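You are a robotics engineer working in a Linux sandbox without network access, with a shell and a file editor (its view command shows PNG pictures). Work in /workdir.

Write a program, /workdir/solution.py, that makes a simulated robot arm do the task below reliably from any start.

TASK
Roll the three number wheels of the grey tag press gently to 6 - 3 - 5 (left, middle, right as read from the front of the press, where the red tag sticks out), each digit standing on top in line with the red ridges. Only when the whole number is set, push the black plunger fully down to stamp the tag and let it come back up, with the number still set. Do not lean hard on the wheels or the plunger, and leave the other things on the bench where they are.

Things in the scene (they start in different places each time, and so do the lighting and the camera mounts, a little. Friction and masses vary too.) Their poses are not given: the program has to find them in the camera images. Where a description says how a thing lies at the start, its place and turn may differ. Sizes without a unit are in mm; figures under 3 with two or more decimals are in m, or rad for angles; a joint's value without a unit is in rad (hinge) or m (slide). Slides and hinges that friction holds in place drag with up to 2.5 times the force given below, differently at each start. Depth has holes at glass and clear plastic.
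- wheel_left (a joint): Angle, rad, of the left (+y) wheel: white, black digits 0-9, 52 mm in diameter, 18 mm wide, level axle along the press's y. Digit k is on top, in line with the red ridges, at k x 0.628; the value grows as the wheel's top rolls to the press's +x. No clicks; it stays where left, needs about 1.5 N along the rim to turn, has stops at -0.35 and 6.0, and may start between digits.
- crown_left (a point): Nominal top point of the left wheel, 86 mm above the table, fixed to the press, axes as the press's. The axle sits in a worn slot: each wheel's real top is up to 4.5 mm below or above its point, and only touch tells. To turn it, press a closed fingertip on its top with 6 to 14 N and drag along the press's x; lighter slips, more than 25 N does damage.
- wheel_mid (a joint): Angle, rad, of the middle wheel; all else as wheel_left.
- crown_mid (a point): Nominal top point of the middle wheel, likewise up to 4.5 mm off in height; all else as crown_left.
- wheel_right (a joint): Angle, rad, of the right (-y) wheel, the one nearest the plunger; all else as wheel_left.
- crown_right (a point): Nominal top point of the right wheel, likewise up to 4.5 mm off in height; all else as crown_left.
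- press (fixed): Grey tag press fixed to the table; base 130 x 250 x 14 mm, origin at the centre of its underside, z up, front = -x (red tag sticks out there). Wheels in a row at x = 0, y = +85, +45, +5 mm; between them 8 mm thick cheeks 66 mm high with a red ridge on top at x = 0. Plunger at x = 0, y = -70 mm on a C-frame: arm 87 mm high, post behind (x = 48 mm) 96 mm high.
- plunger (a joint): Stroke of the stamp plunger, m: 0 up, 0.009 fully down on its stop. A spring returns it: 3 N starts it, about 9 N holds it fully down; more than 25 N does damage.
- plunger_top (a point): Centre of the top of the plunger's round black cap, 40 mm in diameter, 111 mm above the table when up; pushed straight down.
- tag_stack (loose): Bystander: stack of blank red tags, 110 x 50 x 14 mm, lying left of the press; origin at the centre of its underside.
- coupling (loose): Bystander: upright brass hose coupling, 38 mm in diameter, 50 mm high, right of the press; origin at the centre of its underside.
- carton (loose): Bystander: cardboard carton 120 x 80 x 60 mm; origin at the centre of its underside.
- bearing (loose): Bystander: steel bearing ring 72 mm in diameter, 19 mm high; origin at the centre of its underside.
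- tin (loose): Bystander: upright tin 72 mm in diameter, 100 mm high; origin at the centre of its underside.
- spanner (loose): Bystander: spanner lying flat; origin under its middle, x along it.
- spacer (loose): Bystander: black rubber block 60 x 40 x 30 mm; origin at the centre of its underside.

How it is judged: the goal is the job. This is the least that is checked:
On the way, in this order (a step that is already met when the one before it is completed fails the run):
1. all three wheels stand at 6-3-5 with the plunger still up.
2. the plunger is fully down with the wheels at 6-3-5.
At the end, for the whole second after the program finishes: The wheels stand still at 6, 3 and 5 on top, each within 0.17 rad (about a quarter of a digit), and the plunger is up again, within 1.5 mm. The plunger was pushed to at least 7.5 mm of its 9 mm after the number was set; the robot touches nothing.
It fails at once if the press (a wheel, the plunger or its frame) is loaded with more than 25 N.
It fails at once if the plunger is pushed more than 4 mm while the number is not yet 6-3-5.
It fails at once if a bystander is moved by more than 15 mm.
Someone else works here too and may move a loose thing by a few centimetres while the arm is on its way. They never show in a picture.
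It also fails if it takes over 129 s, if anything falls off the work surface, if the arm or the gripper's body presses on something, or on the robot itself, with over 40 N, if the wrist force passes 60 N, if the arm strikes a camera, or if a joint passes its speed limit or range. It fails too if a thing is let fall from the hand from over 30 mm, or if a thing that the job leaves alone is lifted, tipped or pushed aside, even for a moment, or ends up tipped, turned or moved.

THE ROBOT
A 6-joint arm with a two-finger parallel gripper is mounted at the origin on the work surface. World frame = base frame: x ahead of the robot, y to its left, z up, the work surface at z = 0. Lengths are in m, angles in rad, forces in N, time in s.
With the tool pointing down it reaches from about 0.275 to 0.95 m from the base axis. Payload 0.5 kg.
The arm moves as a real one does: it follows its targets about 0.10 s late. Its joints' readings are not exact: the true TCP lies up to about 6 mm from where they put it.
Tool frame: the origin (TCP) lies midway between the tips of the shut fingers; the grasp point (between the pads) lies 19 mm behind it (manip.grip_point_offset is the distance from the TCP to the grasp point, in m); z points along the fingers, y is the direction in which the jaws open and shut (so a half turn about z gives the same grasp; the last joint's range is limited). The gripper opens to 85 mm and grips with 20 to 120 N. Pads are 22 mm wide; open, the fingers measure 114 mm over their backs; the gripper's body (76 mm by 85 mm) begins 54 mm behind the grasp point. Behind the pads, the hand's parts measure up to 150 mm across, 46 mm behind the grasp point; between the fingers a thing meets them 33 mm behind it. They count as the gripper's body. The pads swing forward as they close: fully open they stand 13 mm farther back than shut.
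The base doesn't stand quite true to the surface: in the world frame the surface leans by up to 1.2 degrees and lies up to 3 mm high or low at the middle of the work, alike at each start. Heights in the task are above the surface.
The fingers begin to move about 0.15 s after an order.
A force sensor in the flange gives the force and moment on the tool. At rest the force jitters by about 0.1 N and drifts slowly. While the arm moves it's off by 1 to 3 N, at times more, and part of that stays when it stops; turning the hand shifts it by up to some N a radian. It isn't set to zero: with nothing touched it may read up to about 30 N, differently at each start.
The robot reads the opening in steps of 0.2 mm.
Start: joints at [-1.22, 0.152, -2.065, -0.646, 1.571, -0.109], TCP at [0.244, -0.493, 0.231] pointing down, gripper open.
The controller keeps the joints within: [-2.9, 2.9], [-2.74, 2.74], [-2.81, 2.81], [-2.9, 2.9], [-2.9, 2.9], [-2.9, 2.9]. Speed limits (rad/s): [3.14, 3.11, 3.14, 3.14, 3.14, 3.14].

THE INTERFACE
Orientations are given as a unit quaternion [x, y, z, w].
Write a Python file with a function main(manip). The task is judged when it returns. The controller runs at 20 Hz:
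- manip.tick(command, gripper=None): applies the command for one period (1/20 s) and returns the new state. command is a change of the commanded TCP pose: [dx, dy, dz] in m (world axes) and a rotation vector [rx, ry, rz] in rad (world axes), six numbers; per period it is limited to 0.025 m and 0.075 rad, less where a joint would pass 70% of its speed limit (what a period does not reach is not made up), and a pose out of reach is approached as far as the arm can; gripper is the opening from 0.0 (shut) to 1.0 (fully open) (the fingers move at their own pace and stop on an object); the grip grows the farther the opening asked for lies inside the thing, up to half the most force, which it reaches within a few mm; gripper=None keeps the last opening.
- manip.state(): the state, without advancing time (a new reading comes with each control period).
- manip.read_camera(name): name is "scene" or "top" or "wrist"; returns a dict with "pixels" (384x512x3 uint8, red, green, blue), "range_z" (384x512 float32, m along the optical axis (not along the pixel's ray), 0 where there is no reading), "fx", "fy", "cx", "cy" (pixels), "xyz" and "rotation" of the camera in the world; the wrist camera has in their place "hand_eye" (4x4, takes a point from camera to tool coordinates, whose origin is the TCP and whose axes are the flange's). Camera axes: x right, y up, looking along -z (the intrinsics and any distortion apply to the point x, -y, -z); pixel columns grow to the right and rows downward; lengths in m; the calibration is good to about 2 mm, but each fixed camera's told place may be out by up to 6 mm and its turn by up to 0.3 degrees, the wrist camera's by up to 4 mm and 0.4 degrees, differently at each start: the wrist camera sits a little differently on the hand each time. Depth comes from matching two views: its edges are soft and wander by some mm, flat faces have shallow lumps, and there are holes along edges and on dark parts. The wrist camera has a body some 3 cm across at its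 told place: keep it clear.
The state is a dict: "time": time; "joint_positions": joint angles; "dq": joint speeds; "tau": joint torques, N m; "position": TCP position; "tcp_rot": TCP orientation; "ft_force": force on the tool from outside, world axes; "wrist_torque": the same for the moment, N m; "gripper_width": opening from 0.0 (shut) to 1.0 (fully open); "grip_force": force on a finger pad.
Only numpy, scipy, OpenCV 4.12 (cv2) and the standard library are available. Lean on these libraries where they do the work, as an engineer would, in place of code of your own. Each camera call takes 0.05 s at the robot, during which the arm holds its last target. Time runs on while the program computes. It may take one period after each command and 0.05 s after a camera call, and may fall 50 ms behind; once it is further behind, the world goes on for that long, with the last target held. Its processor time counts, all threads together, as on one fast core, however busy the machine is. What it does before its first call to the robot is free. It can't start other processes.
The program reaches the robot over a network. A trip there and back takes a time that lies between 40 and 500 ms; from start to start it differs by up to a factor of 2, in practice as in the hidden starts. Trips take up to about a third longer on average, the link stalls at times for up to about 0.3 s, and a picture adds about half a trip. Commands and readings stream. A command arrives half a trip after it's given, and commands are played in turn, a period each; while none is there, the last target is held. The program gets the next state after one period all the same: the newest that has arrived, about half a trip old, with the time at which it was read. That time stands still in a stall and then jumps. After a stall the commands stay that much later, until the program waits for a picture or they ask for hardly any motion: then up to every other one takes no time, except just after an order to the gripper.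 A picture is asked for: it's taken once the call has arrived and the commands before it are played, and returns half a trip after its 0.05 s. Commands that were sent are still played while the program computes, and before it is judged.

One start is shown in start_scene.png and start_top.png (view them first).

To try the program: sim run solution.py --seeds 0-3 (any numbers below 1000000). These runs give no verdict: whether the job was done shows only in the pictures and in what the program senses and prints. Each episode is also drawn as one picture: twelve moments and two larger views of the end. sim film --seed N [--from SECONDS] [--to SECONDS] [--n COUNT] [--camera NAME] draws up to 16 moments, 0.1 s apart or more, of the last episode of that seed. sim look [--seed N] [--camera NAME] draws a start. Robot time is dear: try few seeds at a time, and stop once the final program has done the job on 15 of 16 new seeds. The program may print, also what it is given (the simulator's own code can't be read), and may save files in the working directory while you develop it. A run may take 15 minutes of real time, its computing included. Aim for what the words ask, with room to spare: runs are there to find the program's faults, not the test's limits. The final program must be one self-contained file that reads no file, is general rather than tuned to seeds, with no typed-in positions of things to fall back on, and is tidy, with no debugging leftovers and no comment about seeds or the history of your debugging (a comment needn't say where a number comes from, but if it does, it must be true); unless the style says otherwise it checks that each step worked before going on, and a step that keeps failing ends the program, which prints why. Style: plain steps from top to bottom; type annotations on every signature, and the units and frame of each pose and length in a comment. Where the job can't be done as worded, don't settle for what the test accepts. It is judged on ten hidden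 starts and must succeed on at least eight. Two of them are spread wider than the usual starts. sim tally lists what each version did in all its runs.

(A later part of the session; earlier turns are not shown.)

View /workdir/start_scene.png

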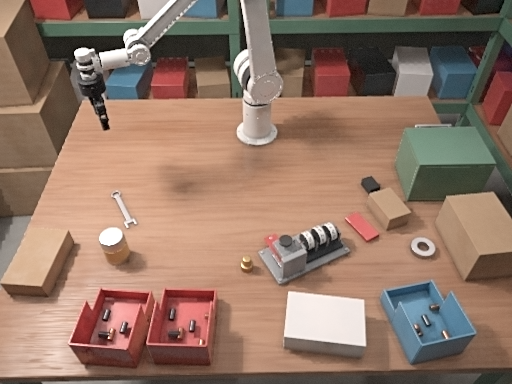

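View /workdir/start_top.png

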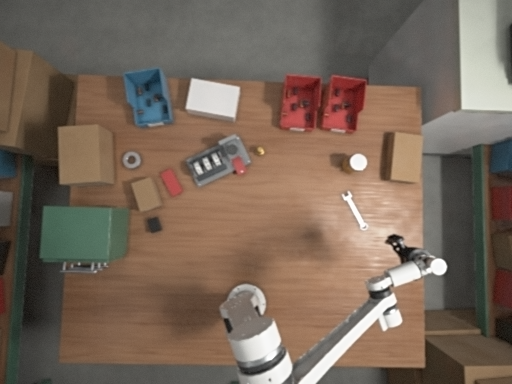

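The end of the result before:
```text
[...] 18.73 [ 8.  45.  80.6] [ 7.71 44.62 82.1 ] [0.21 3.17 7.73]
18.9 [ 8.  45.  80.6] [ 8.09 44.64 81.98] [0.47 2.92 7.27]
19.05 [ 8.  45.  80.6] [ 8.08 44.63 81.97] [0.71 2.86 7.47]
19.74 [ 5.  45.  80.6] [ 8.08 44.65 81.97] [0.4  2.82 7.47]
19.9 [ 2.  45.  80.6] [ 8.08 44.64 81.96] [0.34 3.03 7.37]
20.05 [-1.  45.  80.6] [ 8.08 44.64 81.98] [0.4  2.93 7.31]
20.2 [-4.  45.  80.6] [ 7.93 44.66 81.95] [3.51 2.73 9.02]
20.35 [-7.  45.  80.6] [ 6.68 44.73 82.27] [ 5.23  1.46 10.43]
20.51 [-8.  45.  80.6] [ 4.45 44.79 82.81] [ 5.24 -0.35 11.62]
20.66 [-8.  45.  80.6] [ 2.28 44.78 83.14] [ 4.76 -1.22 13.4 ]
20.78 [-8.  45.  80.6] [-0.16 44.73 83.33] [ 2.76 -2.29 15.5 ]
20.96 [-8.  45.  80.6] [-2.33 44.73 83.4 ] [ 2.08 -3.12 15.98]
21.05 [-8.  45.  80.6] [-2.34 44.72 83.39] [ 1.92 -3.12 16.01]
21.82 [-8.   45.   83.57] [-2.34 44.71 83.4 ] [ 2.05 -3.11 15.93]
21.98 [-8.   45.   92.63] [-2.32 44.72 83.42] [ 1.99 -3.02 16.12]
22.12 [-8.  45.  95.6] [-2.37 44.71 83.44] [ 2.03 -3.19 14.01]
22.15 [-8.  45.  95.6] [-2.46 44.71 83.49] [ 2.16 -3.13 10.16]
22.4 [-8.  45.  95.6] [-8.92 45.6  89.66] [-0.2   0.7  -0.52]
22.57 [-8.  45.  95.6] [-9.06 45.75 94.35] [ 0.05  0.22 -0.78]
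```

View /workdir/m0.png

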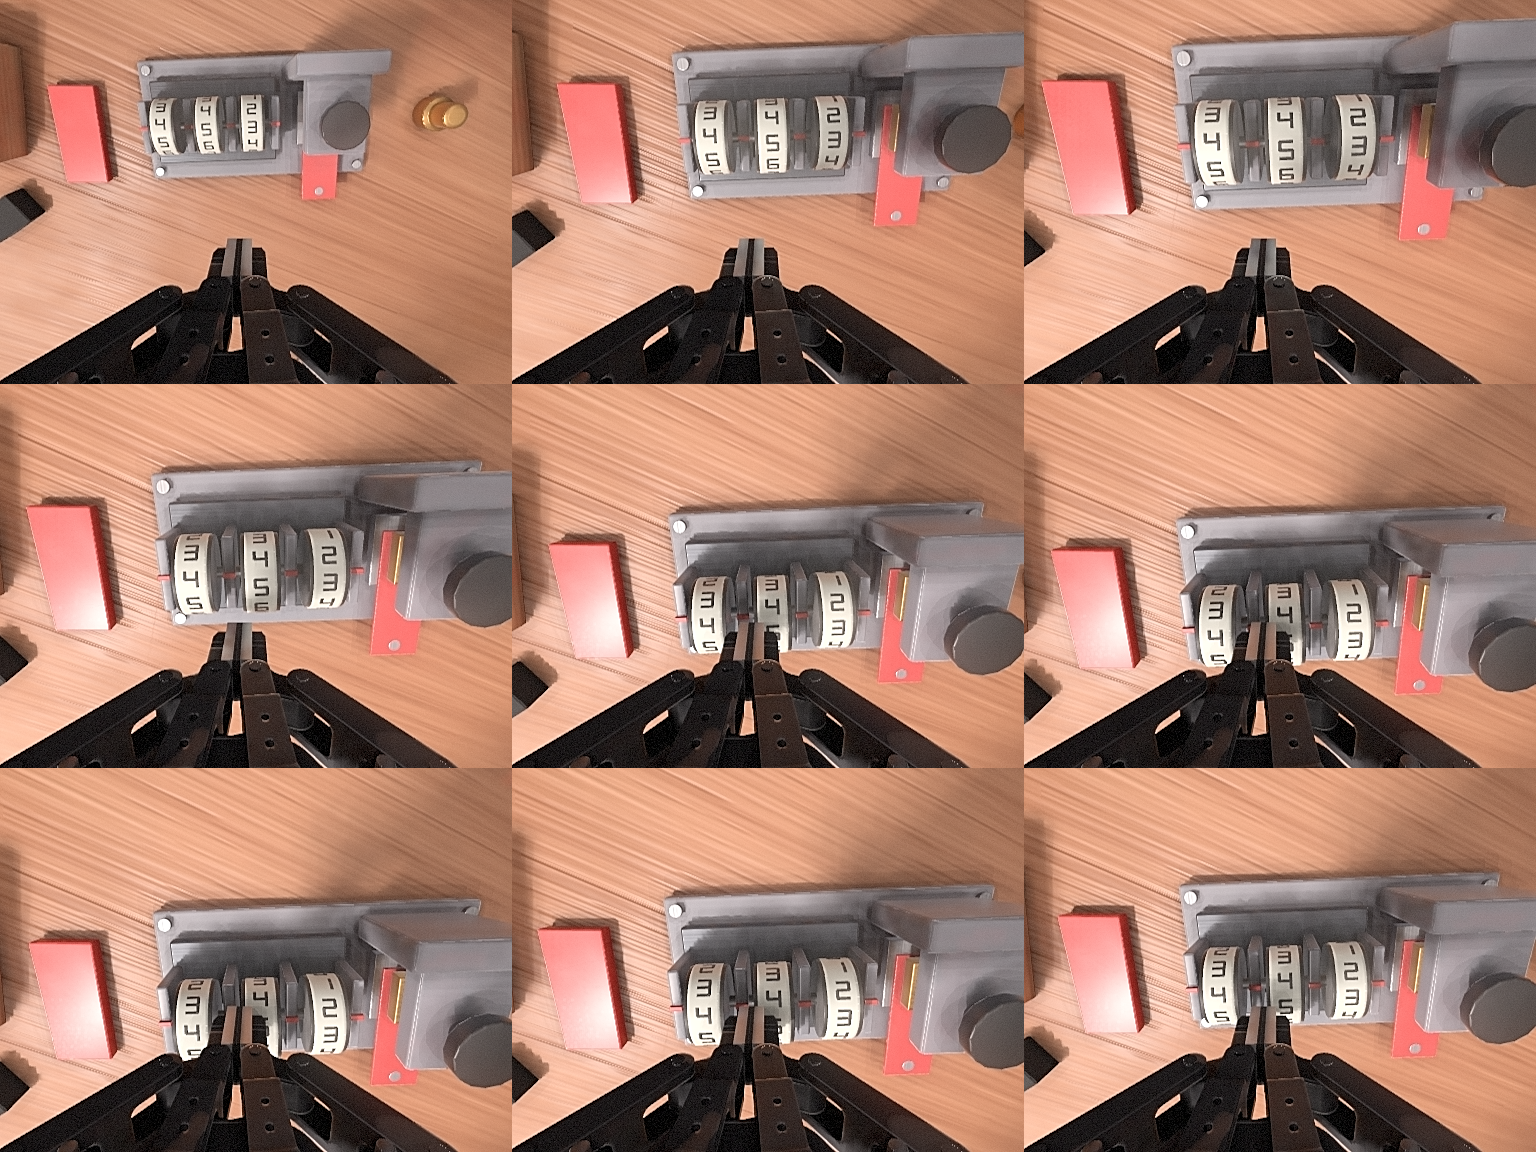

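```bash
cd /workdir; cat > v2.py <<'E'
import pickle,glob,cv2,numpy as np
from scipy.spatial.transform import Rotation as R
rows=[]
for k,f in enumerate(sorted(glob.glob('d/c1*'))):
    o=pickle.load(open(f,'rb')); c,s=o['v'][2]
    v,u=np.mgrid[:384,:512]; d=c['range_z']
    p=np.stack([(u-c['cx'])/c['fx']*d,-(v-c['cy'])/c['fy']*d,-d],-1)
    pt=p@c['hand_eye'][:3,:3].T+c['hand_eye'][:3,3]
    P=pt@R.from_quat(s['tcp_rot']).as_matrix().T+s['position']
    z=cv2.applyColorMap(np.clip((P[...,2]+.01)/.14*255,0,255).astype('u1'),cv2.COLORMAP_TURBO); z[d==0]=0
    sl=np.s_[20:320,130:512]
    rows.append(np.hstack([cv2.resize(i[sl],None,fx=2.5,fy=2.5,interpolation=cv2.INTER_NEAREST) for i in(c['pixels'][...,::-1],z)]))
    print(np.round(P[140,170:380:3,2]*1e3,1)); print(np.round(P[90:190:2,262,2]*1e3,1)); print(np.round(pt[232:290:3,240]*1e3,1))
cv2.imwrite('m.png',np.vstack(rows))
E
python3 v2.py
```

View /workdir/m.png

```text
[ 88.7  87.4  88.3  88.9  87.4  87.8  89.   88.   88.6  88.6  88.5  88.5
  87.8  86.5  77.7  63.5  63.6  65.9  67.3  67.   66.5  66.8  63.9  65.6
  89.2  90.4  89.   89.   88.6  90.4  89.9 243.5  89.9  88.6  89.8  89.8
  89.7  88.1  65.8  67.9  69.1  67.9  69.9  69.   64.4  64.2  72.1  80.4
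  85.7  85.8  85.6  86.   86.3  86.4  86.7  86.2  85.9  85.8  86.6  86.6
  86.5  87.   71.4  68.2  69.2  67.3  63.   16.3  20.6  23.1]
[26.6 26.6 25.3 43.8 70.1 73.5 76.  77.5 78.8 80.5 81.3 82.9 83.7 84.2
 85.1 86.6 85.5 86.7 87.  88.9 88.4 88.2 88.5 88.8 89.2 89.7 90.  89.2
 90.3 90.1 89.5 91.4 90.5 91.1 89.9 89.4 89.1 87.4 87.7 87.8 86.8 86.9
 85.5 84.1 82.  80.2 66.2 26.1 25.  14.8]
[[ -41.4   -8.3  101.8]
 [ -44.    -8.2  100.7]
 [  83.4    3.6 -142.5]
 [   9.6   -3.    -8.5]
 [   9.7   -2.8  -11.7]
 [   9.5   -2.7  -14.4]
 [   9.1   -2.6  -16.6]
 [   9.1   -2.5  -19.6]
 [   9.9   -2.3  -23.6]
 [   9.8   -2.2  -26.1]
 [   9.6   -2.1  -28.3]
 [   9.7   -2.   -30.7]
 [   9.8   -1.9  -33.2]
 [   9.6   -1.8  -35.2]
 [  10.1   -1.7  -38.1]
 [   8.9   -1.7  -38.6]
 [   7.7   -1.7  -39. ]
 [   9.2   -1.5  -43.1]
 [   9.6   -1.4  -45.6]
 [   9.2   -1.4  -47. ]]
[87.  86.9 85.9 85.9 86.9 86.5 87.1 86.1 86.2 85.1 75.9 68.  57.5 42.4
 66.8 66.7 67.3 65.5 62.5 43.6 80.3 83.4 83.  84.9 84.6 83.3 83.6 84.4
 85.2 83.7 83.7 83.  83.4 57.3 49.5 62.9 67.7 67.1 65.8 64.4 59.5 60.2
 68.5 77.7 87.7 87.9 88.9 87.7 88.4 87.5 88.5 89.2 87.8 88.1 88.3 87.6
 88.8 88.8 86.7 64.7 65.3 66.3 23.7 13.2 16.4 22.  22.9 23.9 24.4 26.6]
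[26.  26.6 26.5 26.9 26.8 27.5 25.1 33.4 62.6 67.6 71.1 71.9 74.  75.4
 75.3 77.2 78.3 80.2 81.3 81.3 81.4 82.9 82.9 82.9 83.  83.1 84.6 83.6
 83.8 84.6 84.9 83.9 84.6 84.8 84.6 84.1 84.1 83.6 83.7 83.4 84.6 82.2
 81.9 80.6 80.2 78.7 76.7 75.6 67.1 30.7]
[[-40.1  -8.1  99.3]
 [-43.4  -8.2  99.5]
 [-36.   -7.3  79.9]
 [  9.1  -3.   -7.5]
 [  8.7  -2.9  -9.9]
 [  8.8  -2.8 -13.2]
 [  9.3  -2.6 -17. ]
 [  8.6  -2.5 -18.7]
 [  9.2  -2.4 -22.4]
 [  9.   -2.3 -24.8]
 [  9.   -2.2 -27.2]
 [  8.9  -2.1 -29.6]
 [  9.2  -2.  -32.4]
 [  9.2  -1.9 -34.6]
 [  9.4  -1.8 -37.1]
 [  8.7  -1.7 -38.3]
 [  7.7  -1.7 -39. ]
 [  7.5  -1.6 -40.8]
 [  8.5  -1.5 -44.1]
 [  8.8  -1.4 -46.4]]
```

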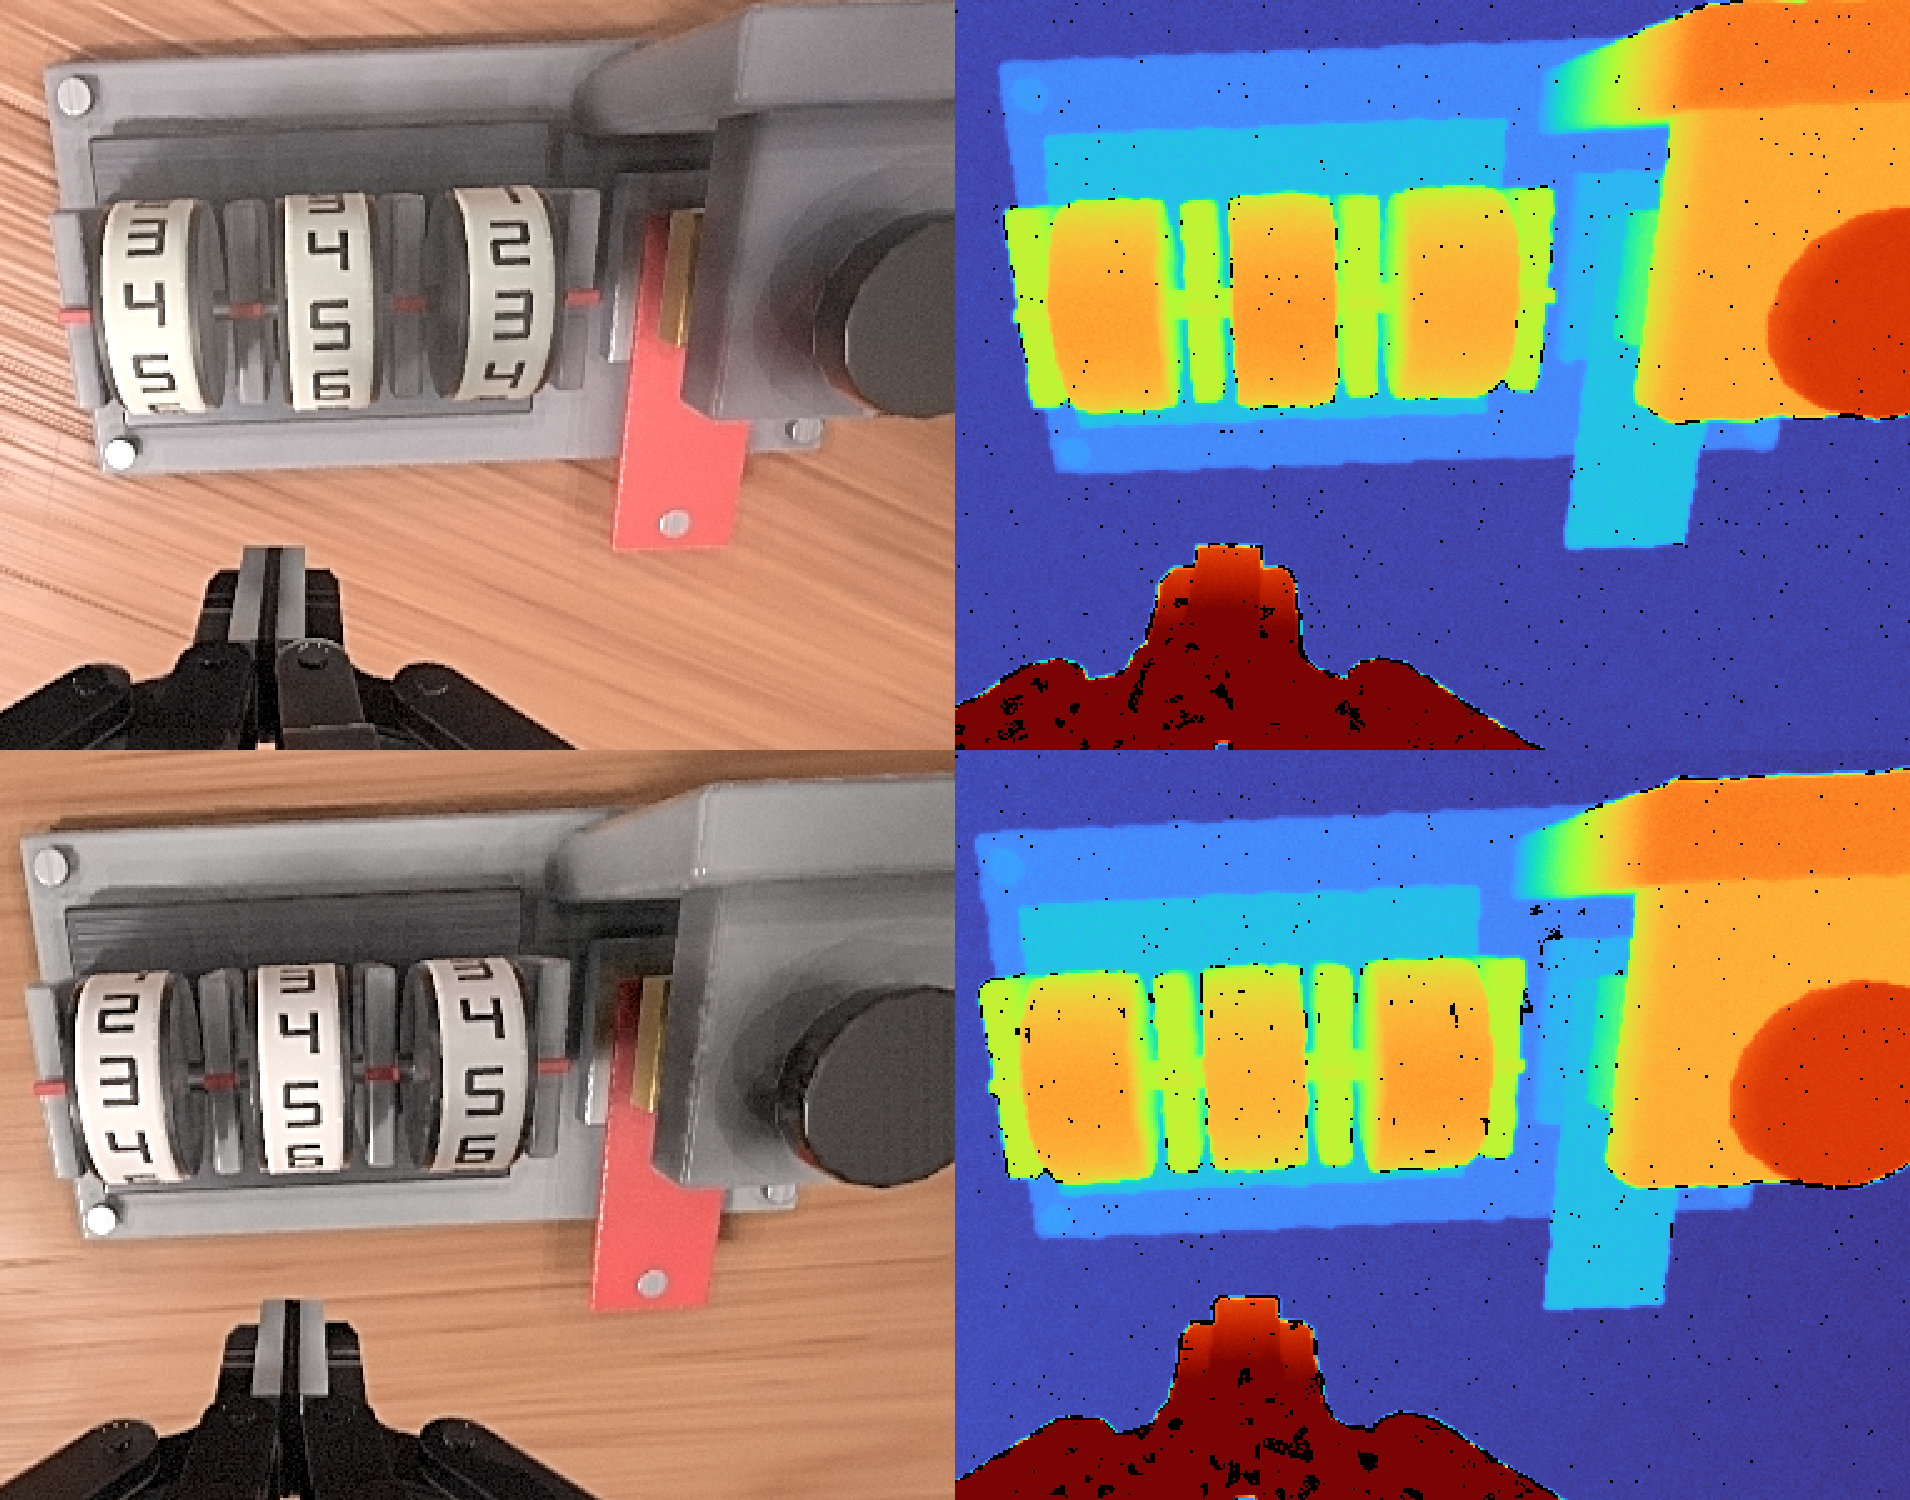

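```bash
cd /workdir; cat > vis.py <<'E'
import pickle, numpy as np, time, cv2
from scipy import ndimage, optimize
from scipy.spatial.transform import Rotation as R
WY=(.085,.045,.005); RAD=.026
def pose(p,r):
    T=np.eye(4); T[:3,:3]=r.as_matrix(); T[:3,3]=p; return T
def ap(T,p): return p@T[:3,:3].T+T[:3,3]
def cloud(c,T):
    v,u=np.nonzero(c['range_z']); d=c['range_z'][v,u]
    return ap(T,np.stack([(u-c['cx'])/c['fx']*d,-(v-c['cy'])/c['fy']*d,-d],-1))
def model(x,y):
    h=np.zeros_like(x)
    h[(abs(x)<.065)&(abs(y)<.125)]=.014
    h[(abs(x)<.048)&(abs(y-.045)<.07)]=.026
    for cy in(.105,.065,.025,-.015): h[(abs(x)<.026)&(abs(y-cy)<.004)]=.066
    for wy in WY:
        m=(abs(x)<RAD)&(abs(y-wy)<.009); h[m]=.06+np.sqrt(RAD**2-x[m]**2)
    h[(x>-.025)&(x<.04)&(abs(y+.07)<.028)]=.087
    h[(abs(x-.048)<.01)&(abs(y+.07)<.04)]=.096
    h[np.hypot(x,y+.07)<.02]=.111
    return h
def hmap(P,lo,hi,g):
    P=P[((P[:,:2]>lo)&(P[:,:2]<hi)).all(1)]
    ij=np.round((P[:,:2]-lo)/g).astype(int)
    H=np.full(np.round((np.array(hi)-lo)/g).astype(int)+1,-1,'f4'); np.maximum.at(H,(ij[:,0],ij[:,1]),P[:,2])
    return H
def tip(c):
    p=cloud(c,c['hand_eye']); p=p[(abs(p[:,0])<.025)&(abs(p[:,1])<.025)&(p[:,2]>-.03)&(p[:,2]<.005)]
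    y=np.percentile(p[:,1],[5,95]).mean(); x=np.median(p[abs(p[:,1]-y)<.005,0])-.011
    return np.array([x,y,0])
def fine(c,Tc,Tp):
    P=cloud(c,np.linalg.inv(Tp)@Tc); g=.001
    lo,hi=np.array([-.06,-.05]),np.array([.06,.14])
    H=hmap(P,lo,hi,g); H=H[tuple(ndimage.distance_transform_edt(H<-.5,return_distances=False,return_indices=True))]
    H=np.clip(H,.045,.1)
    X,Y=np.mgrid[-34:35,-68:69]*g; best=[]
    for a in np.radians(np.arange(-8,8.1,1)):
        x,y=np.cos(a)*X+np.sin(a)*Y,-np.sin(a)*X+np.cos(a)*Y
        e=cv2.matchTemplate(H,np.maximum(model(x,y+.045),.045).astype('f4'),cv2.TM_CCOEFF_NORMED)
        i,j=np.unravel_index(e.argmax(),e.shape); best.append((e[i,j],lo[0]+(i+34)*g,lo[1]+(j+68)*g,a))
    s,x,y,a=max(best)
    D=pose([x,y,0],R.from_euler('z',a))@pose([0,-.045,0],R.identity())
    P=ap(np.linalg.inv(D),P); ax=[]
    for wy in WY:
        q=P[(abs(P[:,1]-wy)<.006)&(abs(P[:,0])<.02)&(P[:,2]>.055)&(P[:,2]<.105)][:,[0,2]]
        r=optimize.least_squares(lambda c:np.linalg.norm(q-c,axis=1)-RAD,[0,np.percentile(q[:,1],80)-RAD],loss='soft_l1',f_scale=.001,x_scale=.001)
        ax.append([r.x[0],wy,r.x[1]])
    return s,Tp@D,np.array(ax)
def unroll(c,Tcp,axle,ang,ys):
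    A,Y=np.meshgrid(ang,ys,indexing='ij')
    p=ap(np.linalg.inv(Tcp),np.stack([RAD*np.sin(A),Y,RAD*np.cos(A)],-1)+axle)
    u=c['cx']+c['fx']*p[...,0]/-p[...,2]; v=c['cy']-c['fy']*p[...,1]/-p[...,2]
    return cv2.remap(c['pixels'],u.astype('f4'),v.astype('f4'),cv2.INTER_CUBIC)
if __name__=='__main__':
    import glob; rows=[]; np.set_printoptions(precision=2,suppress=True,linewidth=150)
    for f in sorted(glob.glob('d/c1*')):
        o=pickle.load(open(f,'rb')); row=[]
        for c,s in o['v'][1:4]:
            t=time.process_time();tp=tip(c); he=c['hand_eye'].copy(); he[:3,3]-=tp
            Tc=pose(s['position'],R.from_quat(s['tcp_rot']))@he
            Tp=pose([*o['pose'][:2],0],R.from_euler('z',o['pose'][2]))
            sc,T,ax=fine(c,Tc,Tp); print(tp*1e3,sc,T[:3,3]*1e3,np.degrees(np.arctan2(T[1,0],T[0,0])),ax[:,0]*1e3,ax[:,2]*1e3,time.process_time()-t)
            Tcp=np.linalg.inv(T)@Tc; P=cloud(c,Tcp); col=c['pixels'][c['range_z']>0].astype(float)
            m=(col[:,0]>1.6*col[:,1])&(P[:,2]>.06)&(abs(P[:,0])<.01)
            print('   ridges',[(np.mean(P[m&(abs(P[:,1]-y)<.008)],0)*1e3) for y in(.105,.065,.025,-.015)])
            for a in ax:
                im=unroll(c,Tcp,a,np.arange(1.1,-1.1,-.0001/RAD*1.0)[:570],np.arange(105,-105,-1)*.0001); row.append(im[...,::-1])
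        rows.append(np.hstack(row))
    cv2.imwrite('m.png',np.vstack(rows))
E
python3 vis.py
```

View /workdir/m.png

```text
[-1.36 -3.46  0.  ] 0.6785189 [492.65 163.07   0.  ] 26.0 [-0.32 -0.29  0.02] [63.09 64.26 60.79] 0.6728977030000001
   ridges [array([ -0.41, 107.58,  69.46]), array([nan, nan, nan]), array([nan, nan, nan]), array([ -0.31, -17.4 ,  68.48])]
[-1.37 -3.43  0.  ] 0.66826487 [492.65 163.07   0.  ] 26.0 [0.17 0.26 0.45] [63.01 64.13 60.66] 0.5844274619999998
   ridges [array([  0.44, 106.75,  68.61]), array([-0.04, 63.41, 69.86]), array([nan, nan, nan]), array([  0.59, -17.16,  68.7 ])]
[-1.32 -3.44  0.  ] 0.37281078 [494.64 161.93   0.  ] 29.000000000000004 [ 3.37  1.35 -0.47] [62.99 64.16 60.65] 0.963287545
   ridges [array([ -7.18, 105.66, 168.04]), array([ -4.62,  67.12, 154.13]), array([ 0.43, 27.26, 68.81]), array([ -1.52, -15.65,  68.41])]
[-2.01  0.47  0.  ] 0.62462723 [529.23 -71.54   0.  ] -0.9999999999999994 [ 0.1  -0.33 -0.61] [63.33 59.34 63.88] 0.5708328709999995
   ridges [array([  0.18, 107.18,  69.86]), array([-0.35, 65.2 , 69.1 ]), array([-0.62, 24.92, 68.68]), array([ -0.95, -16.31,  68.89])]
[-1.92  0.66  0.  ] 0.6276471 [530.3  -70.61   0.  ] -0.9999999999999994 [-0.57 -1.02 -1.29] [62.91 58.94 63.48] 0.5789650780000004
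   ridges [array([ -0.2 , 105.82,  69.88]), array([-1.07, 64.2 , 69.05]), array([-1.47, 24.03, 67.94]), array([ -1.37, -17.03,  69.25])]
[-2.01  0.62  0.  ] 0.39431202 [528.24 -71.47   0.  ] -0.9999999999999994 [1.58 1.07 0.86] [62.97 59.05 63.52] 0.5691108520000006
   ridges [array([ -3.81, 102.5 , 152.9 ]), array([ -3.79,  62.96, 150.16]), array([ -3.73,  25.3 , 122.2 ]), array([  0.24, -15.02,  83.12])]
numpy/_core/fromnumeric.py:3860: RuntimeWarning: Mean of empty slice.
  return _methods._mean(a, axis=axis, dtype=dtype,
numpy/_core/_methods.py:136: RuntimeWarning: invalid value encountered in divide
  ret = um.true_divide(
```

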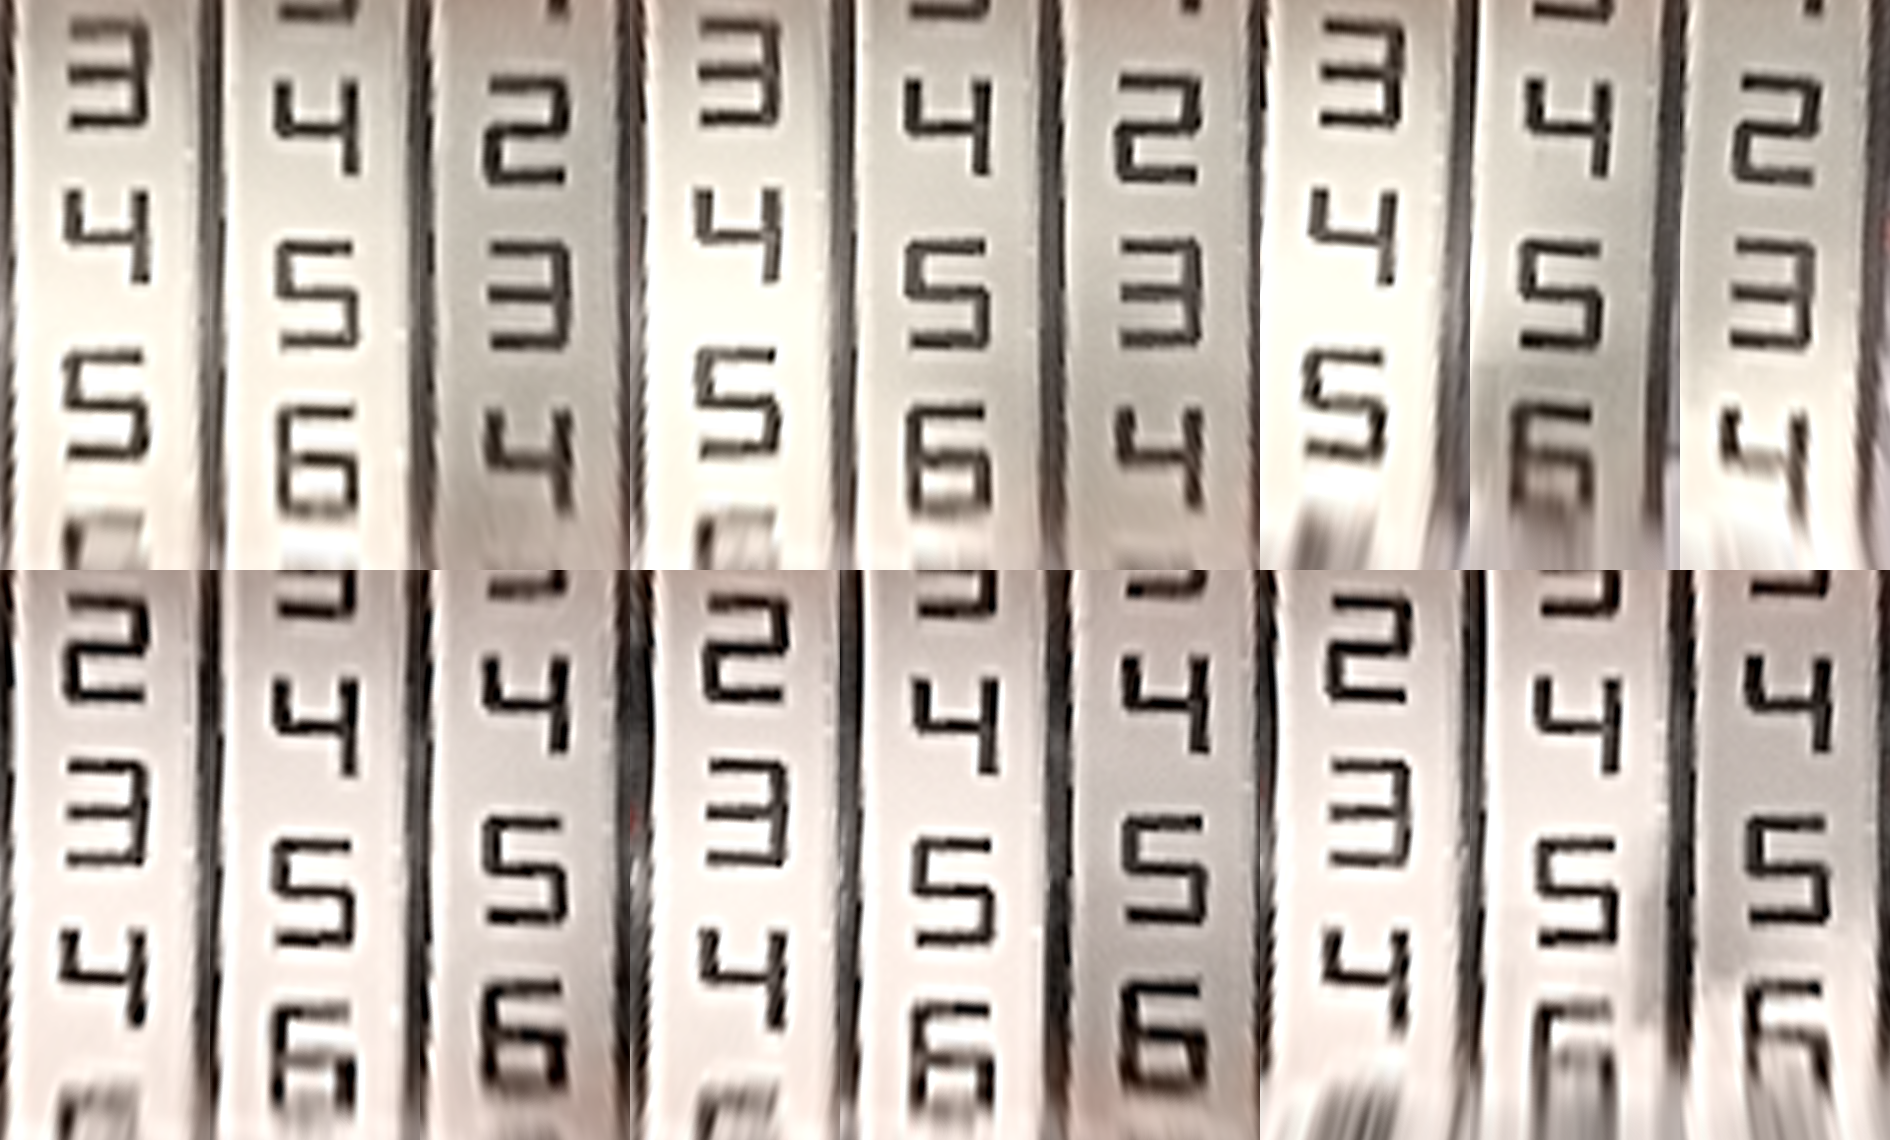

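```bash
cd /workdir; cat > rd.py <<'E'
SEG=('abcdef','bc','abged','abgcd','fgbc','afgcd','afgedc','abc','abcdefg','abcdfg')
PX=.00025; N=round(2*np.pi*RAD/PX)
def strip():
    s,y=np.meshgrid(np.arange(N)*2*np.pi*RAD/N,np.arange(-28,29)*PX,indexing='ij'); im=np.zeros(s.shape,'f4')
    w,h,t=.0035,.0048,.0007
    box={'a':(-h,0,t,w),'g':(0,0,t,w),'d':(h,0,t,w),'f':(-h/2,-w,h/2,t),'b':(-h/2,w,h/2,t),'e':(h/2,-w,h/2,t),'c':(h/2,w,h/2,t)}
    for k,segs in enumerate(SEG):
        d=(s-k*.2*np.pi*RAD+np.pi*RAD)%(2*np.pi*RAD)-np.pi*RAD
        for n in segs:
            a,b,c,e=box[n]; im[(abs(d-a)<=c)&(abs(y-b)<=e)]=1
    return cv2.GaussianBlur(np.vstack([im]*3),(0,0),1.5)
STRIP=strip()
def read(c,Tcp,axle):
    st=2*np.pi/N; cam=Tcp[:3,3]-axle; mid=np.arctan2(cam[0],cam[2])
    im=unroll(c,Tcp,axle,mid-np.arange(-95,96)*st,-np.arange(-24,25)*PX).astype('f4').mean(2)
    ink=1-im/cv2.blur(cv2.dilate(im,np.ones((13,13))),(13,13))
    e=cv2.matchTemplate(STRIP[N-95:2*N+95],ink,cv2.TM_CCOEFF_NORMED).max(1)
    i=e.argmax(); other=e[abs((np.arange(N)-i+N//2)%N-N//2)>N/20].max()
    return (i*st+mid+.33)%(2*np.pi)-.33,e[i],other,im
E
(sed '/^if __name__/,$d' base.py | sed 's/def cloud/def cloud0/; s/P=cloud(c)/P=cloud0(c)/'; sed '/^if __name__/,$d' vis.py; cat rd.py) > lib.py
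cat lib.py > c2.py; cat >> c2.py <<'E'
def main(manip):
    np.set_printoptions(precision=2,suppress=True,linewidth=150)
    a=Arm(manip); top=manip.read_camera('top'); (e,x,y,yaw),_=coarse(top)
    T=pose([x,y,0],R.from_euler('z',yaw)); W=lambda *p: ap(T,np.array(p))
    out={'v':[],'st':[],'top':top}
    a.move(W(-.065,.045,.2),down(yaw))
    def look():
        a.move(W(-.065,.045,.11),v=.2); a.wait(5); c=manip.read_camera('wrist'); s=manip.state()
        he=c['hand_eye'].copy(); he[:3,3]-=tip(c); Tc=pose(s['position'],R.from_quat(s['tcp_rot']))@he
        sc,T2,ax=fine(c,Tc,T); r=[read(c,np.linalg.inv(T2)@Tc,k)[:3] for k in ax]; out['v'].append((c,s,T))
        print(round(s['time'],1),sc,np.array(r).ravel()); return T2,ax,r
    T,ax,r=look(); yaw=np.arctan2(T[1,0],T[0,0]); a.move(a.p,down(yaw))
    x0,y0,z0=ax[1]; z0+=RAD; out['T']=T; out['ax']=ax
    for L,n,dep in[(.02,16,.002),(.02,16,.0025),(.02,30,.0025),(.026,20,.0025),(.006,10,.0025),(-.006,10,.0025),(-.02,16,.002),(-.02,16,.0025),(-.02,30,.0025),(-.026,20,.0025),(-.026,20,.0025),(-.026,20,.0025)]:
        a.move(W(x0-L/2,y0,z0+.012),v=.15); a.move(W(x0-L/2,y0,z0+.003)); a.wait(6); n0=len(a.log)
        a.move(W(x0-L/2,y0,z0-dep),v=.02); a.wait(4)
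        for i in range(1,n+1):
            u=i/n; a.step(W(x0-L/2+L*u,y0,z0-dep),a.r)
        a.wait(6); a.move(W(x0+L/2,y0,z0+.012),v=.06); a.wait(2)
        r0=r; _,_,r=look(); print('stroke',L,n,dep,'moved',(r[1][0]-r0[1][0])*RAD*1e3)
        out['st'].append((L,n,dep,(r[1][0]-r0[1][0])*RAD,a.log[n0:]))
    pickle.dump(out,open(f'd/c2_{x:.3f}_{y:.3f}.pk','wb'))
E
sim run c2.py --seeds 2-3
```

```text
seed 2: stopped at 25.04 s: the force at the wrist passed 60 N (25.04 s, 1.62 s of it while the program computed)
  peaks (forces smoothed over 0.04 s; joint_speed as a share of its limit): {'wrist_N': 60.86, 'joint_speed': 0.2}
  printed:
    5.7 0.6706621 [2.77 0.93 0.76 3.15 0.94 0.75 3.18 0.93 0.75]
    10.9 0.676546 [2.77 0.92 0.74 3.88 0.91 0.79 3.18 0.93 0.75]
    stroke 0.02 16 0.002 moved 18.898471434583453
    16.0 0.67531574 [2.77 0.93 0.74 4.61 0.94 0.78 3.18 0.93 0.75]
    stroke 0.02 16 0.0025 moved 19.028491139085148
    21.8 0.6790557 [2.77 0.92 0.74 5.34 0.94 0.82 3.17 0.92 0.75]
    stroke 0.02 30 0.0025 moved 18.977919622160478
seed 3: ran (70.15 s, 2.88 s of it while the program computed)
  peaks (forces smoothed over 0.04 s; joint_speed as a share of its limit): {'wrist_N': 12.78, 'joint_speed': 0.2}
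  printed:
    5.6 0.6730568 [2.75 0.91 0.72 2.62 0.92 0.74 2.57 0.93 0.73]
    10.8 0.6640713 [2.74 0.91 0.73 3.34 0.93 0.74 2.57 0.93 0.74]
    stroke 0.02 16 0.002 moved 18.694389565955404
    16.0 0.66608745 [2.73 0.91 0.72 4.07 0.92 0.79 2.57 0.94 0.74]
    stroke 0.02 16 0.0025 moved 18.984624749714293
    21.8 0.6681149 [2.74 0.92 0.73 4.81 0.94 0.81 2.57 0.93 0.73]
    stroke 0.02 30 0.0025 moved 19.272791349509117
    27.1 0.66782874 [2.75 0.92 0.73 5.8  0.92 0.78 2.57 0.94 0.73]
    stroke 0.026 20 0.0025 moved 25.595981596447935
    31.8 0.6630895 [ 2.74  0.91  0.73 -0.29  0.93  0.74  2.56  0.93  0.72]
    stroke 0.006 10 0.0025 moved -158.37912704814872
    36.7 0.66318727 [2.75 0.91 0.73 5.91 0.92 0.76 2.57 0.93 0.73]
    stroke -0.006 10 0.0025 moved 161.25113848815815
    41.7 0.66716224 [2.74 0.91 0.73 5.24 0.93 0.85 2.57 0.93 0.73]
    stroke -0.02 16 0.002 moved -17.276379701002686
    46.9 0.6700413 [2.75 0.9  0.73 4.62 0.95 0.78 2.57 0.94 0.73]
    stroke -0.02 16 0.0025 moved -16.243151286383334
    52.6 0.6655953 [2.74 0.91 0.73 4.   0.91 0.78 2.57 0.93 0.73]
    stroke -0.02 30 0.0025 moved -16.033300111672805
    57.9 0.67234045 [2.74 0.91 0.73 3.12 0.93 0.71 2.56 0.93 0.73]
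    stroke -0.026 20 0.0025 moved -22.971208805030333
    63.1 0.67132556 [2.74 0.91 0.73 2.24 0.93 0.71 2.56 0.94 0.74]
    stroke -0.026 20 0.0025 moved -22.766571588877948
    68.5 0.6659801 [2.74 0.92 0.73 1.36 0.93 0.82 2.57 0.95 0.73]
    stroke -0.026 20 0.0025 moved -22.82029564263015
seed 2 drawn, picture: /workdir/pics/film_8_2.png
seed 3 drawn, picture: /workdir/pics/film_8_3.png
2 run
```

```bash
cd /workdir; cat > v3.py <<'E'
exec(open('lib.py').read())
import glob
np.set_printoptions(precision=1,suppress=True,linewidth=250)
o=pickle.load(open(glob.glob('d/c2*')[0],'rb')); Ti=np.linalg.inv(o['T']); ax=o['ax'][1]+[0,0,RAD]
print(o['T'][:3,3])
for k,(L,n,dep,mv,log) in enumerate(o['st']):
    if k not in(1,3,4,5,6,7,9):continue
    log=log[:n+45]
    f0=log[0][1]['ft_force']
    F=np.array([Ti[:3,:3]@(s['ft_force']-f0) for p,s in log]); P=np.array([ap(Ti,s['position'])-ax for p,s in log])*1e3; C=np.array([ap(Ti,p)-ax for p,s in log])*1e3
    print('L',L,n,dep,mv); 
    for nm,v in(('cx',C[:,0]),('px',P[:,0]),('cz',C[:,2]),('pz',P[:,2]),('Fx',F[:,0]),('Fz',F[:,2])): print(nm,' '.join(f'{x:5.1f}' for x in v[4::2]))
ims=[]
for c,s,T in o['v'][::1]:
    he=c['hand_eye'].copy(); he[:3,3]-=tip(c); Tc=pose(s['position'],R.from_quat(s['tcp_rot']))@he
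    sc,T2,ax=fine(c,Tc,T); ims.append(read(c,np.linalg.inv(T2)@Tc,ax[1])[3])
cv2.imwrite('m.png',cv2.resize(np.hstack(ims),None,fx=2.5,fy=2.5))
E
python3 v3.py
```

View /workdir/m.png

```text
[ 0.6 -0.1  0. ]
L 0.02 16 0.0025 0.018984624749714293
cx -10.0 -10.0 -10.0 -10.0 -10.0  -7.5  -5.0  -2.5   0.0   2.5   5.0   7.5  10.0  10.0  10.0  10.0  10.0  10.0  10.0  10.0  10.0   4.4  -9.5 -27.6 -45.7 -59.6 -65.2 -65.2 -65.2
px  -9.1  -9.0  -8.9  -9.2  -9.2  -9.4  -9.7  -9.8  -9.8  -9.7  -7.7  -5.2  -2.6  -0.9   1.4   2.9   5.9   8.1   9.2   9.2   9.2   9.0   6.8   7.6   8.9   9.2   9.2  -7.0 -25.8
cz  -0.2  -1.8  -2.5  -2.5  -2.5  -2.5  -2.5  -2.5  -2.5  -2.5  -2.5  -2.5  -2.5  -2.5  -2.5  -2.5  -0.2   4.8   9.7  12.0  12.0  12.8  14.7  17.1  19.6  21.5  22.3  22.3  22.3
pz   4.1   4.1   4.2   4.0   3.7   2.3   0.4  -1.6  -1.6  -1.8  -1.5  -1.4  -1.4  -1.4  -1.4  -1.4  -1.4  -1.4  -1.4  -1.5  -1.5  -1.3  -0.0   8.3  11.3  11.9  11.9  15.6  18.7
Fx  -0.2  -0.3  -0.1  -0.4  -0.4   0.3   0.2  -3.2  -3.2  -4.3  -2.9  -2.8  -2.6  -3.6  -3.3  -3.1  -3.7  -2.8  -2.4  -2.3  -1.6   2.0  -0.6  -0.2  -0.1  -0.5  -0.5   1.5  -1.4
Fz  -0.6  -1.1  -0.9  -0.4  -0.7  -1.1  -0.9   4.5   4.5  10.5   7.8   7.1   8.5   8.9   8.1   9.0   8.8   8.2   8.0   8.1   8.7   3.3  -2.1  -1.0  -0.6  -1.3  -1.3   0.2  -0.8
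L 0.026 20 0.0025 0.025595981596447933
cx -13.0 -13.0 -13.0 -13.0 -13.0 -10.4  -7.8  -5.2  -2.6   0.0   2.6   5.2   7.8  10.4  13.0  13.0  13.0  13.0  13.0  13.0  13.0  13.0  13.0   7.2  -7.3 -26.1 -44.9 -59.4 -65.2 -65.2 -65.2
px -12.2 -12.1 -12.0 -11.7 -11.9 -12.6 -12.9 -13.0 -12.9 -12.9 -10.9  -7.8  -5.2  -2.7  -1.4   2.7   5.3   8.2  10.6  12.1  12.4  12.4  12.3  11.5   9.9  10.5  12.4  12.5   6.9 -12.2 -27.7
cz  -0.2  -1.8  -2.5  -2.5  -2.5  -2.5  -2.5  -2.5  -2.5  -2.5  -2.5  -2.5  -2.5  -2.5  -2.5  -2.5  -2.5  -2.5  -0.2   4.8   9.7  12.0  12.0  12.8  14.7  17.1  19.6  21.5  22.3  22.3  22.3
pz   3.9   4.0   4.1   4.2   3.3   0.3  -1.5  -1.9  -2.0  -2.2  -1.9  -1.5  -1.4  -1.4  -1.4  -1.4  -1.4  -1.4  -1.5  -1.6  -1.7  -1.7  -1.7  -1.4   0.9   6.2  11.7  13.1  14.4  16.5  18.8
Fx   0.3  -0.0  -0.0  -0.3  -0.5   0.2  -0.5  -0.0  -0.5  -1.2  -4.3  -3.8  -3.2  -2.8  -3.5  -3.5  -3.2  -2.9  -2.5  -1.7  -1.8  -2.1  -1.3   0.3  -0.2   0.1   0.5   0.2   2.0   0.8  -0.0
Fz   0.1  -0.2  -0.4   0.0   0.1   0.4   0.2   0.4   0.8   3.8   8.4   8.5   8.1   7.9   7.7   8.1   7.6   7.9   6.8   6.2   6.2   6.3   7.2   0.6  -0.5   0.2  -1.0  -1.3   0.2  -0.5  -0.8
L 0.006 10 0.0025 -0.15837912704814872
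cx  -3.0  -3.0  -3.0  -3.0  -3.0  -1.8  -0.6   0.6   1.8   3.0   3.0   3.0   3.0   3.0   3.0   3.0   3.0   3.0  -2.9 -17.5 -35.7 -52.7 -63.6 -65.2 -65.2 -65.2
px  -2.1  -2.0  -2.0  -1.8  -2.0  -2.4  -2.9  -2.6  -2.6  -2.5  -2.3  -1.8  -0.3   0.6   2.1   2.1   2.1   2.1   2.1  -0.1  -0.6   1.7   2.3  -2.4 -19.3 -34.6
cz  -0.2  -1.8  -2.5  -2.5  -2.5  -2.5  -2.5  -2.5  -2.5  -2.5  -2.5  -2.5  -2.5  -0.2   4.8   9.7  12.0  12.0  12.9  15.1  17.8  20.4  22.0  22.3  22.3  22.3
pz   4.0   4.1   4.1   4.2   3.2   1.4  -1.3  -1.3  -1.4  -1.4  -1.4  -1.4  -1.4  -1.4  -1.4  -1.4  -1.4  -1.4  -1.4  -0.6   2.5  10.6  12.4  14.4  16.6  19.1
Fx   0.1  -0.1   0.1   0.2  -0.2  -0.4  -1.2  -2.6  -2.7  -2.6  -2.8  -3.0  -2.2  -2.8  -3.5  -4.1  -4.2  -3.8  -3.1  -0.2  -0.1  -0.4  -0.1   1.8   0.1  -0.3
Fz   0.5   0.4   0.3   0.3   0.4  -0.1   2.5   6.0   5.9   6.4  11.8   9.9   9.8   9.8  10.1  11.2  11.1  11.7  12.5  -0.2   0.0   1.2  -0.2   0.3   0.6  -0.1
L -0.006 10 0.0025 0.16125113848815814
cx   3.0   3.0   3.0   3.0   3.0   1.8   0.6  -0.6  -1.8  -3.0  -3.0  -3.0  -3.0  -3.0  -3.0  -3.0  -3.0  -3.0  -9.5 -24.9 -43.3 -58.7 -65.2 -65.2 -65.2
px   3.9   4.0   4.2   4.0   3.8   3.3   3.2   3.3   3.3   3.3   3.2   3.2   3.1   2.8   1.6   1.1   1.1   1.1   0.3  -3.3  -4.0  -4.1  -4.6 -13.2 -31.8
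cz  -0.2  -1.8  -2.5  -2.5  -2.5  -2.5  -2.5  -2.5  -2.5  -2.5  -2.5  -2.5  -2.5  -0.2   4.8   9.7  12.0  12.0  13.1  15.6  18.7  21.2  22.3  22.3  22.3
pz   4.0   4.1   4.2   3.9   3.3   0.2  -1.3  -1.4  -1.4  -1.4  -1.4  -1.4  -1.4  -1.4  -1.4  -1.4  -1.4  -1.4  -1.3  -0.2   8.6  11.3  12.1  13.9  16.9
Fx   0.1   0.1   0.3   0.1  -0.0   0.3  -1.8  -4.4  -4.2  -4.4  -1.5   0.1   2.1   3.1   2.5   2.3   2.5   2.7   3.3   0.2  -0.0   0.5   1.3   1.2   1.1
Fz   0.2  -0.0   0.0   0.1   0.1   0.1   6.7   8.4   8.4   8.2   9.4  10.1  11.0  10.5   8.4   8.6   8.7   7.5   3.3  -0.2   0.2   0.8  -0.2   0.8   1.1
L -0.02 16 0.002 -0.017276379701002684
cx  10.0  10.0  10.0  10.0   8.8   6.3   3.8   1.3  -1.3  -3.7  -6.2  -8.7 -10.0 -10.0 -10.0 -10.0 -10.0 -10.0 -10.0 -10.0 -17.0 -33.0 -50.9 -63.3 -65.2 -65.2 -65.2
px  10.7  10.9  11.1  11.5  11.1  10.7  10.2  10.2  10.1   9.8   8.7   6.1   3.3   1.3  -1.5  -3.6  -6.2  -7.0  -7.0  -7.1  -9.0 -11.1 -11.3 -11.4 -12.5 -22.3 -32.3
cz  -0.4  -1.8  -2.0  -2.0  -2.0  -2.0  -2.0  -2.0  -2.0  -2.0  -2.0  -2.0  -2.0  -2.0  -2.0  -1.2   3.5   9.2  12.0  12.0  13.3  16.3  19.6  21.9  22.3  22.3  22.3
pz   4.2   4.0   4.1   4.2   3.2   1.9  -0.9  -1.4  -1.4  -1.5  -1.4  -1.3  -1.4  -1.4  -1.4  -1.4  -1.4  -1.4  -1.4  -1.4  -1.2   1.8   9.6  11.7  12.7  14.4  16.1
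Fx   0.3   0.2   0.6   0.5  -0.5  -0.0   0.8  -0.6   0.4   3.6   2.9   3.0   2.9   2.7   2.6   2.5   2.6   2.5   2.5   2.3   0.1  -0.5  -0.1   0.3   2.4   0.7   0.2
Fz   0.2   0.8   0.3   0.5   0.1   0.7   0.6   3.3   4.2   8.5   8.2   7.4   7.1   6.4   6.5   6.4   6.0   6.1   6.2   5.7  -0.1  -0.4   0.5   0.7  -0.0  -0.3   0.3
L -0.02 16 0.0025 -0.016243151286383335
cx  10.0  10.0  10.0  10.0  10.0   7.5   5.0   2.5   0.0  -2.5  -5.0  -7.5 -10.0 -10.0 -10.0 -10.0 -10.0 -10.0 -10.0 -10.0 -10.0 -17.0 -33.0 -50.9 -63.3 -65.2 -65.2 -65.2
px  10.8  11.0  11.1  11.1  10.9  10.6  10.2  10.4  10.4  10.3  10.1   8.7   6.0   3.2   0.7  -1.8  -4.1  -5.9  -6.1  -6.1  -6.1  -9.8 -11.0 -11.3 -11.4 -11.7 -18.5 -35.1
cz  -0.2  -1.8  -2.5  -2.5  -2.5  -2.5  -2.5  -2.5  -2.5  -2.5  -2.5  -2.5  -2.5  -2.5  -2.5  -2.5  -0.2   4.8   9.7  12.0  12.0  13.3  16.3  19.6  21.9  22.3  22.3  22.3
pz   3.9   4.0   4.1   4.1   3.6   1.6  -0.8  -1.4  -1.4  -1.4  -1.5  -1.4  -1.4  -1.4  -1.4  -1.4  -1.4  -1.5  -1.5  -1.5  -1.5  -0.9   2.7   8.5  11.1  11.8  14.0  16.9
Fx   0.6   0.4   0.4   0.3  -0.1   0.4   0.4  -1.1  -0.9   0.0   3.8   3.9   3.9   3.0   3.0   3.0   3.9   3.4   3.3   3.3   3.0   0.6   1.6   0.5   0.6   0.4   2.7   1.2
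Fz   0.0  -0.2  -0.2  -0.3   0.2  -0.4  -0.5   5.0   4.9   6.1   9.2   9.0   8.6   8.4   8.4   7.9   8.0   8.0   7.9   7.8   7.8  -0.4  -0.5   0.5  -0.6  -1.3  -0.6  -0.3
L -0.026 20 0.0025 -0.022971208805030334
cx  13.0  13.0  13.0  13.0  13.0  10.4   7.8   5.2   2.6   0.0  -2.6  -5.2  -7.8 -10.4 -13.0 -13.0 -13.0 -13.0 -13.0 -13.0 -13.0 -13.0 -13.0 -21.2 -39.1 -57.0 -65.2 -65.2 -65.2
px  13.8  14.0  14.1  14.1  13.7  13.3  13.1  13.2  13.2  13.1  13.0  11.3   9.7   6.2   4.0   1.0  -1.9  -4.5  -6.7  -9.0  -9.8  -9.7 -10.7 -13.8 -14.1 -14.3 -14.5 -14.9 -22.5
cz  -0.2  -1.8  -2.5  -2.5  -2.5  -2.5  -2.5  -2.5  -2.5  -2.5  -2.5  -2.5  -2.5  -2.5  -2.5  -2.5  -2.5  -2.5  -0.2   4.8   9.7  12.0  12.0  13.6  17.1  20.7  22.3  22.3  22.3
pz   3.9   4.1   4.1   3.9   2.3   0.1  -1.5  -1.7  -1.7  -1.8  -1.8  -1.6  -1.4  -1.4  -1.4  -1.4  -1.4  -1.4  -1.5  -1.6  -1.7  -1.7  -1.6   0.1   5.8  10.4  11.5  12.0  14.6
Fx   0.2   0.2   0.5   0.4   0.3   0.5   0.3  -1.1  -1.0   0.3   2.0   3.9   3.8   3.1   3.5   3.6   3.2   3.2   2.8   2.3   2.2   2.0   2.3   0.2   0.4   0.1   0.5   1.1   1.7
Fz  -0.9  -0.7  -0.6  -0.4  -1.0  -0.9  -1.1   2.2   2.4   3.6   5.1   7.5   7.5   7.2   7.4   7.6   6.7   6.6   6.1   6.5   7.0   6.7   0.8  -2.2  -1.4  -0.8  -1.1  -0.7  -2.0
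[ WARN:0@3.485] global loadsave.cpp:1063 imwrite_ Unsupported depth image for selected encoder is fallbacked to CV_8U.
```

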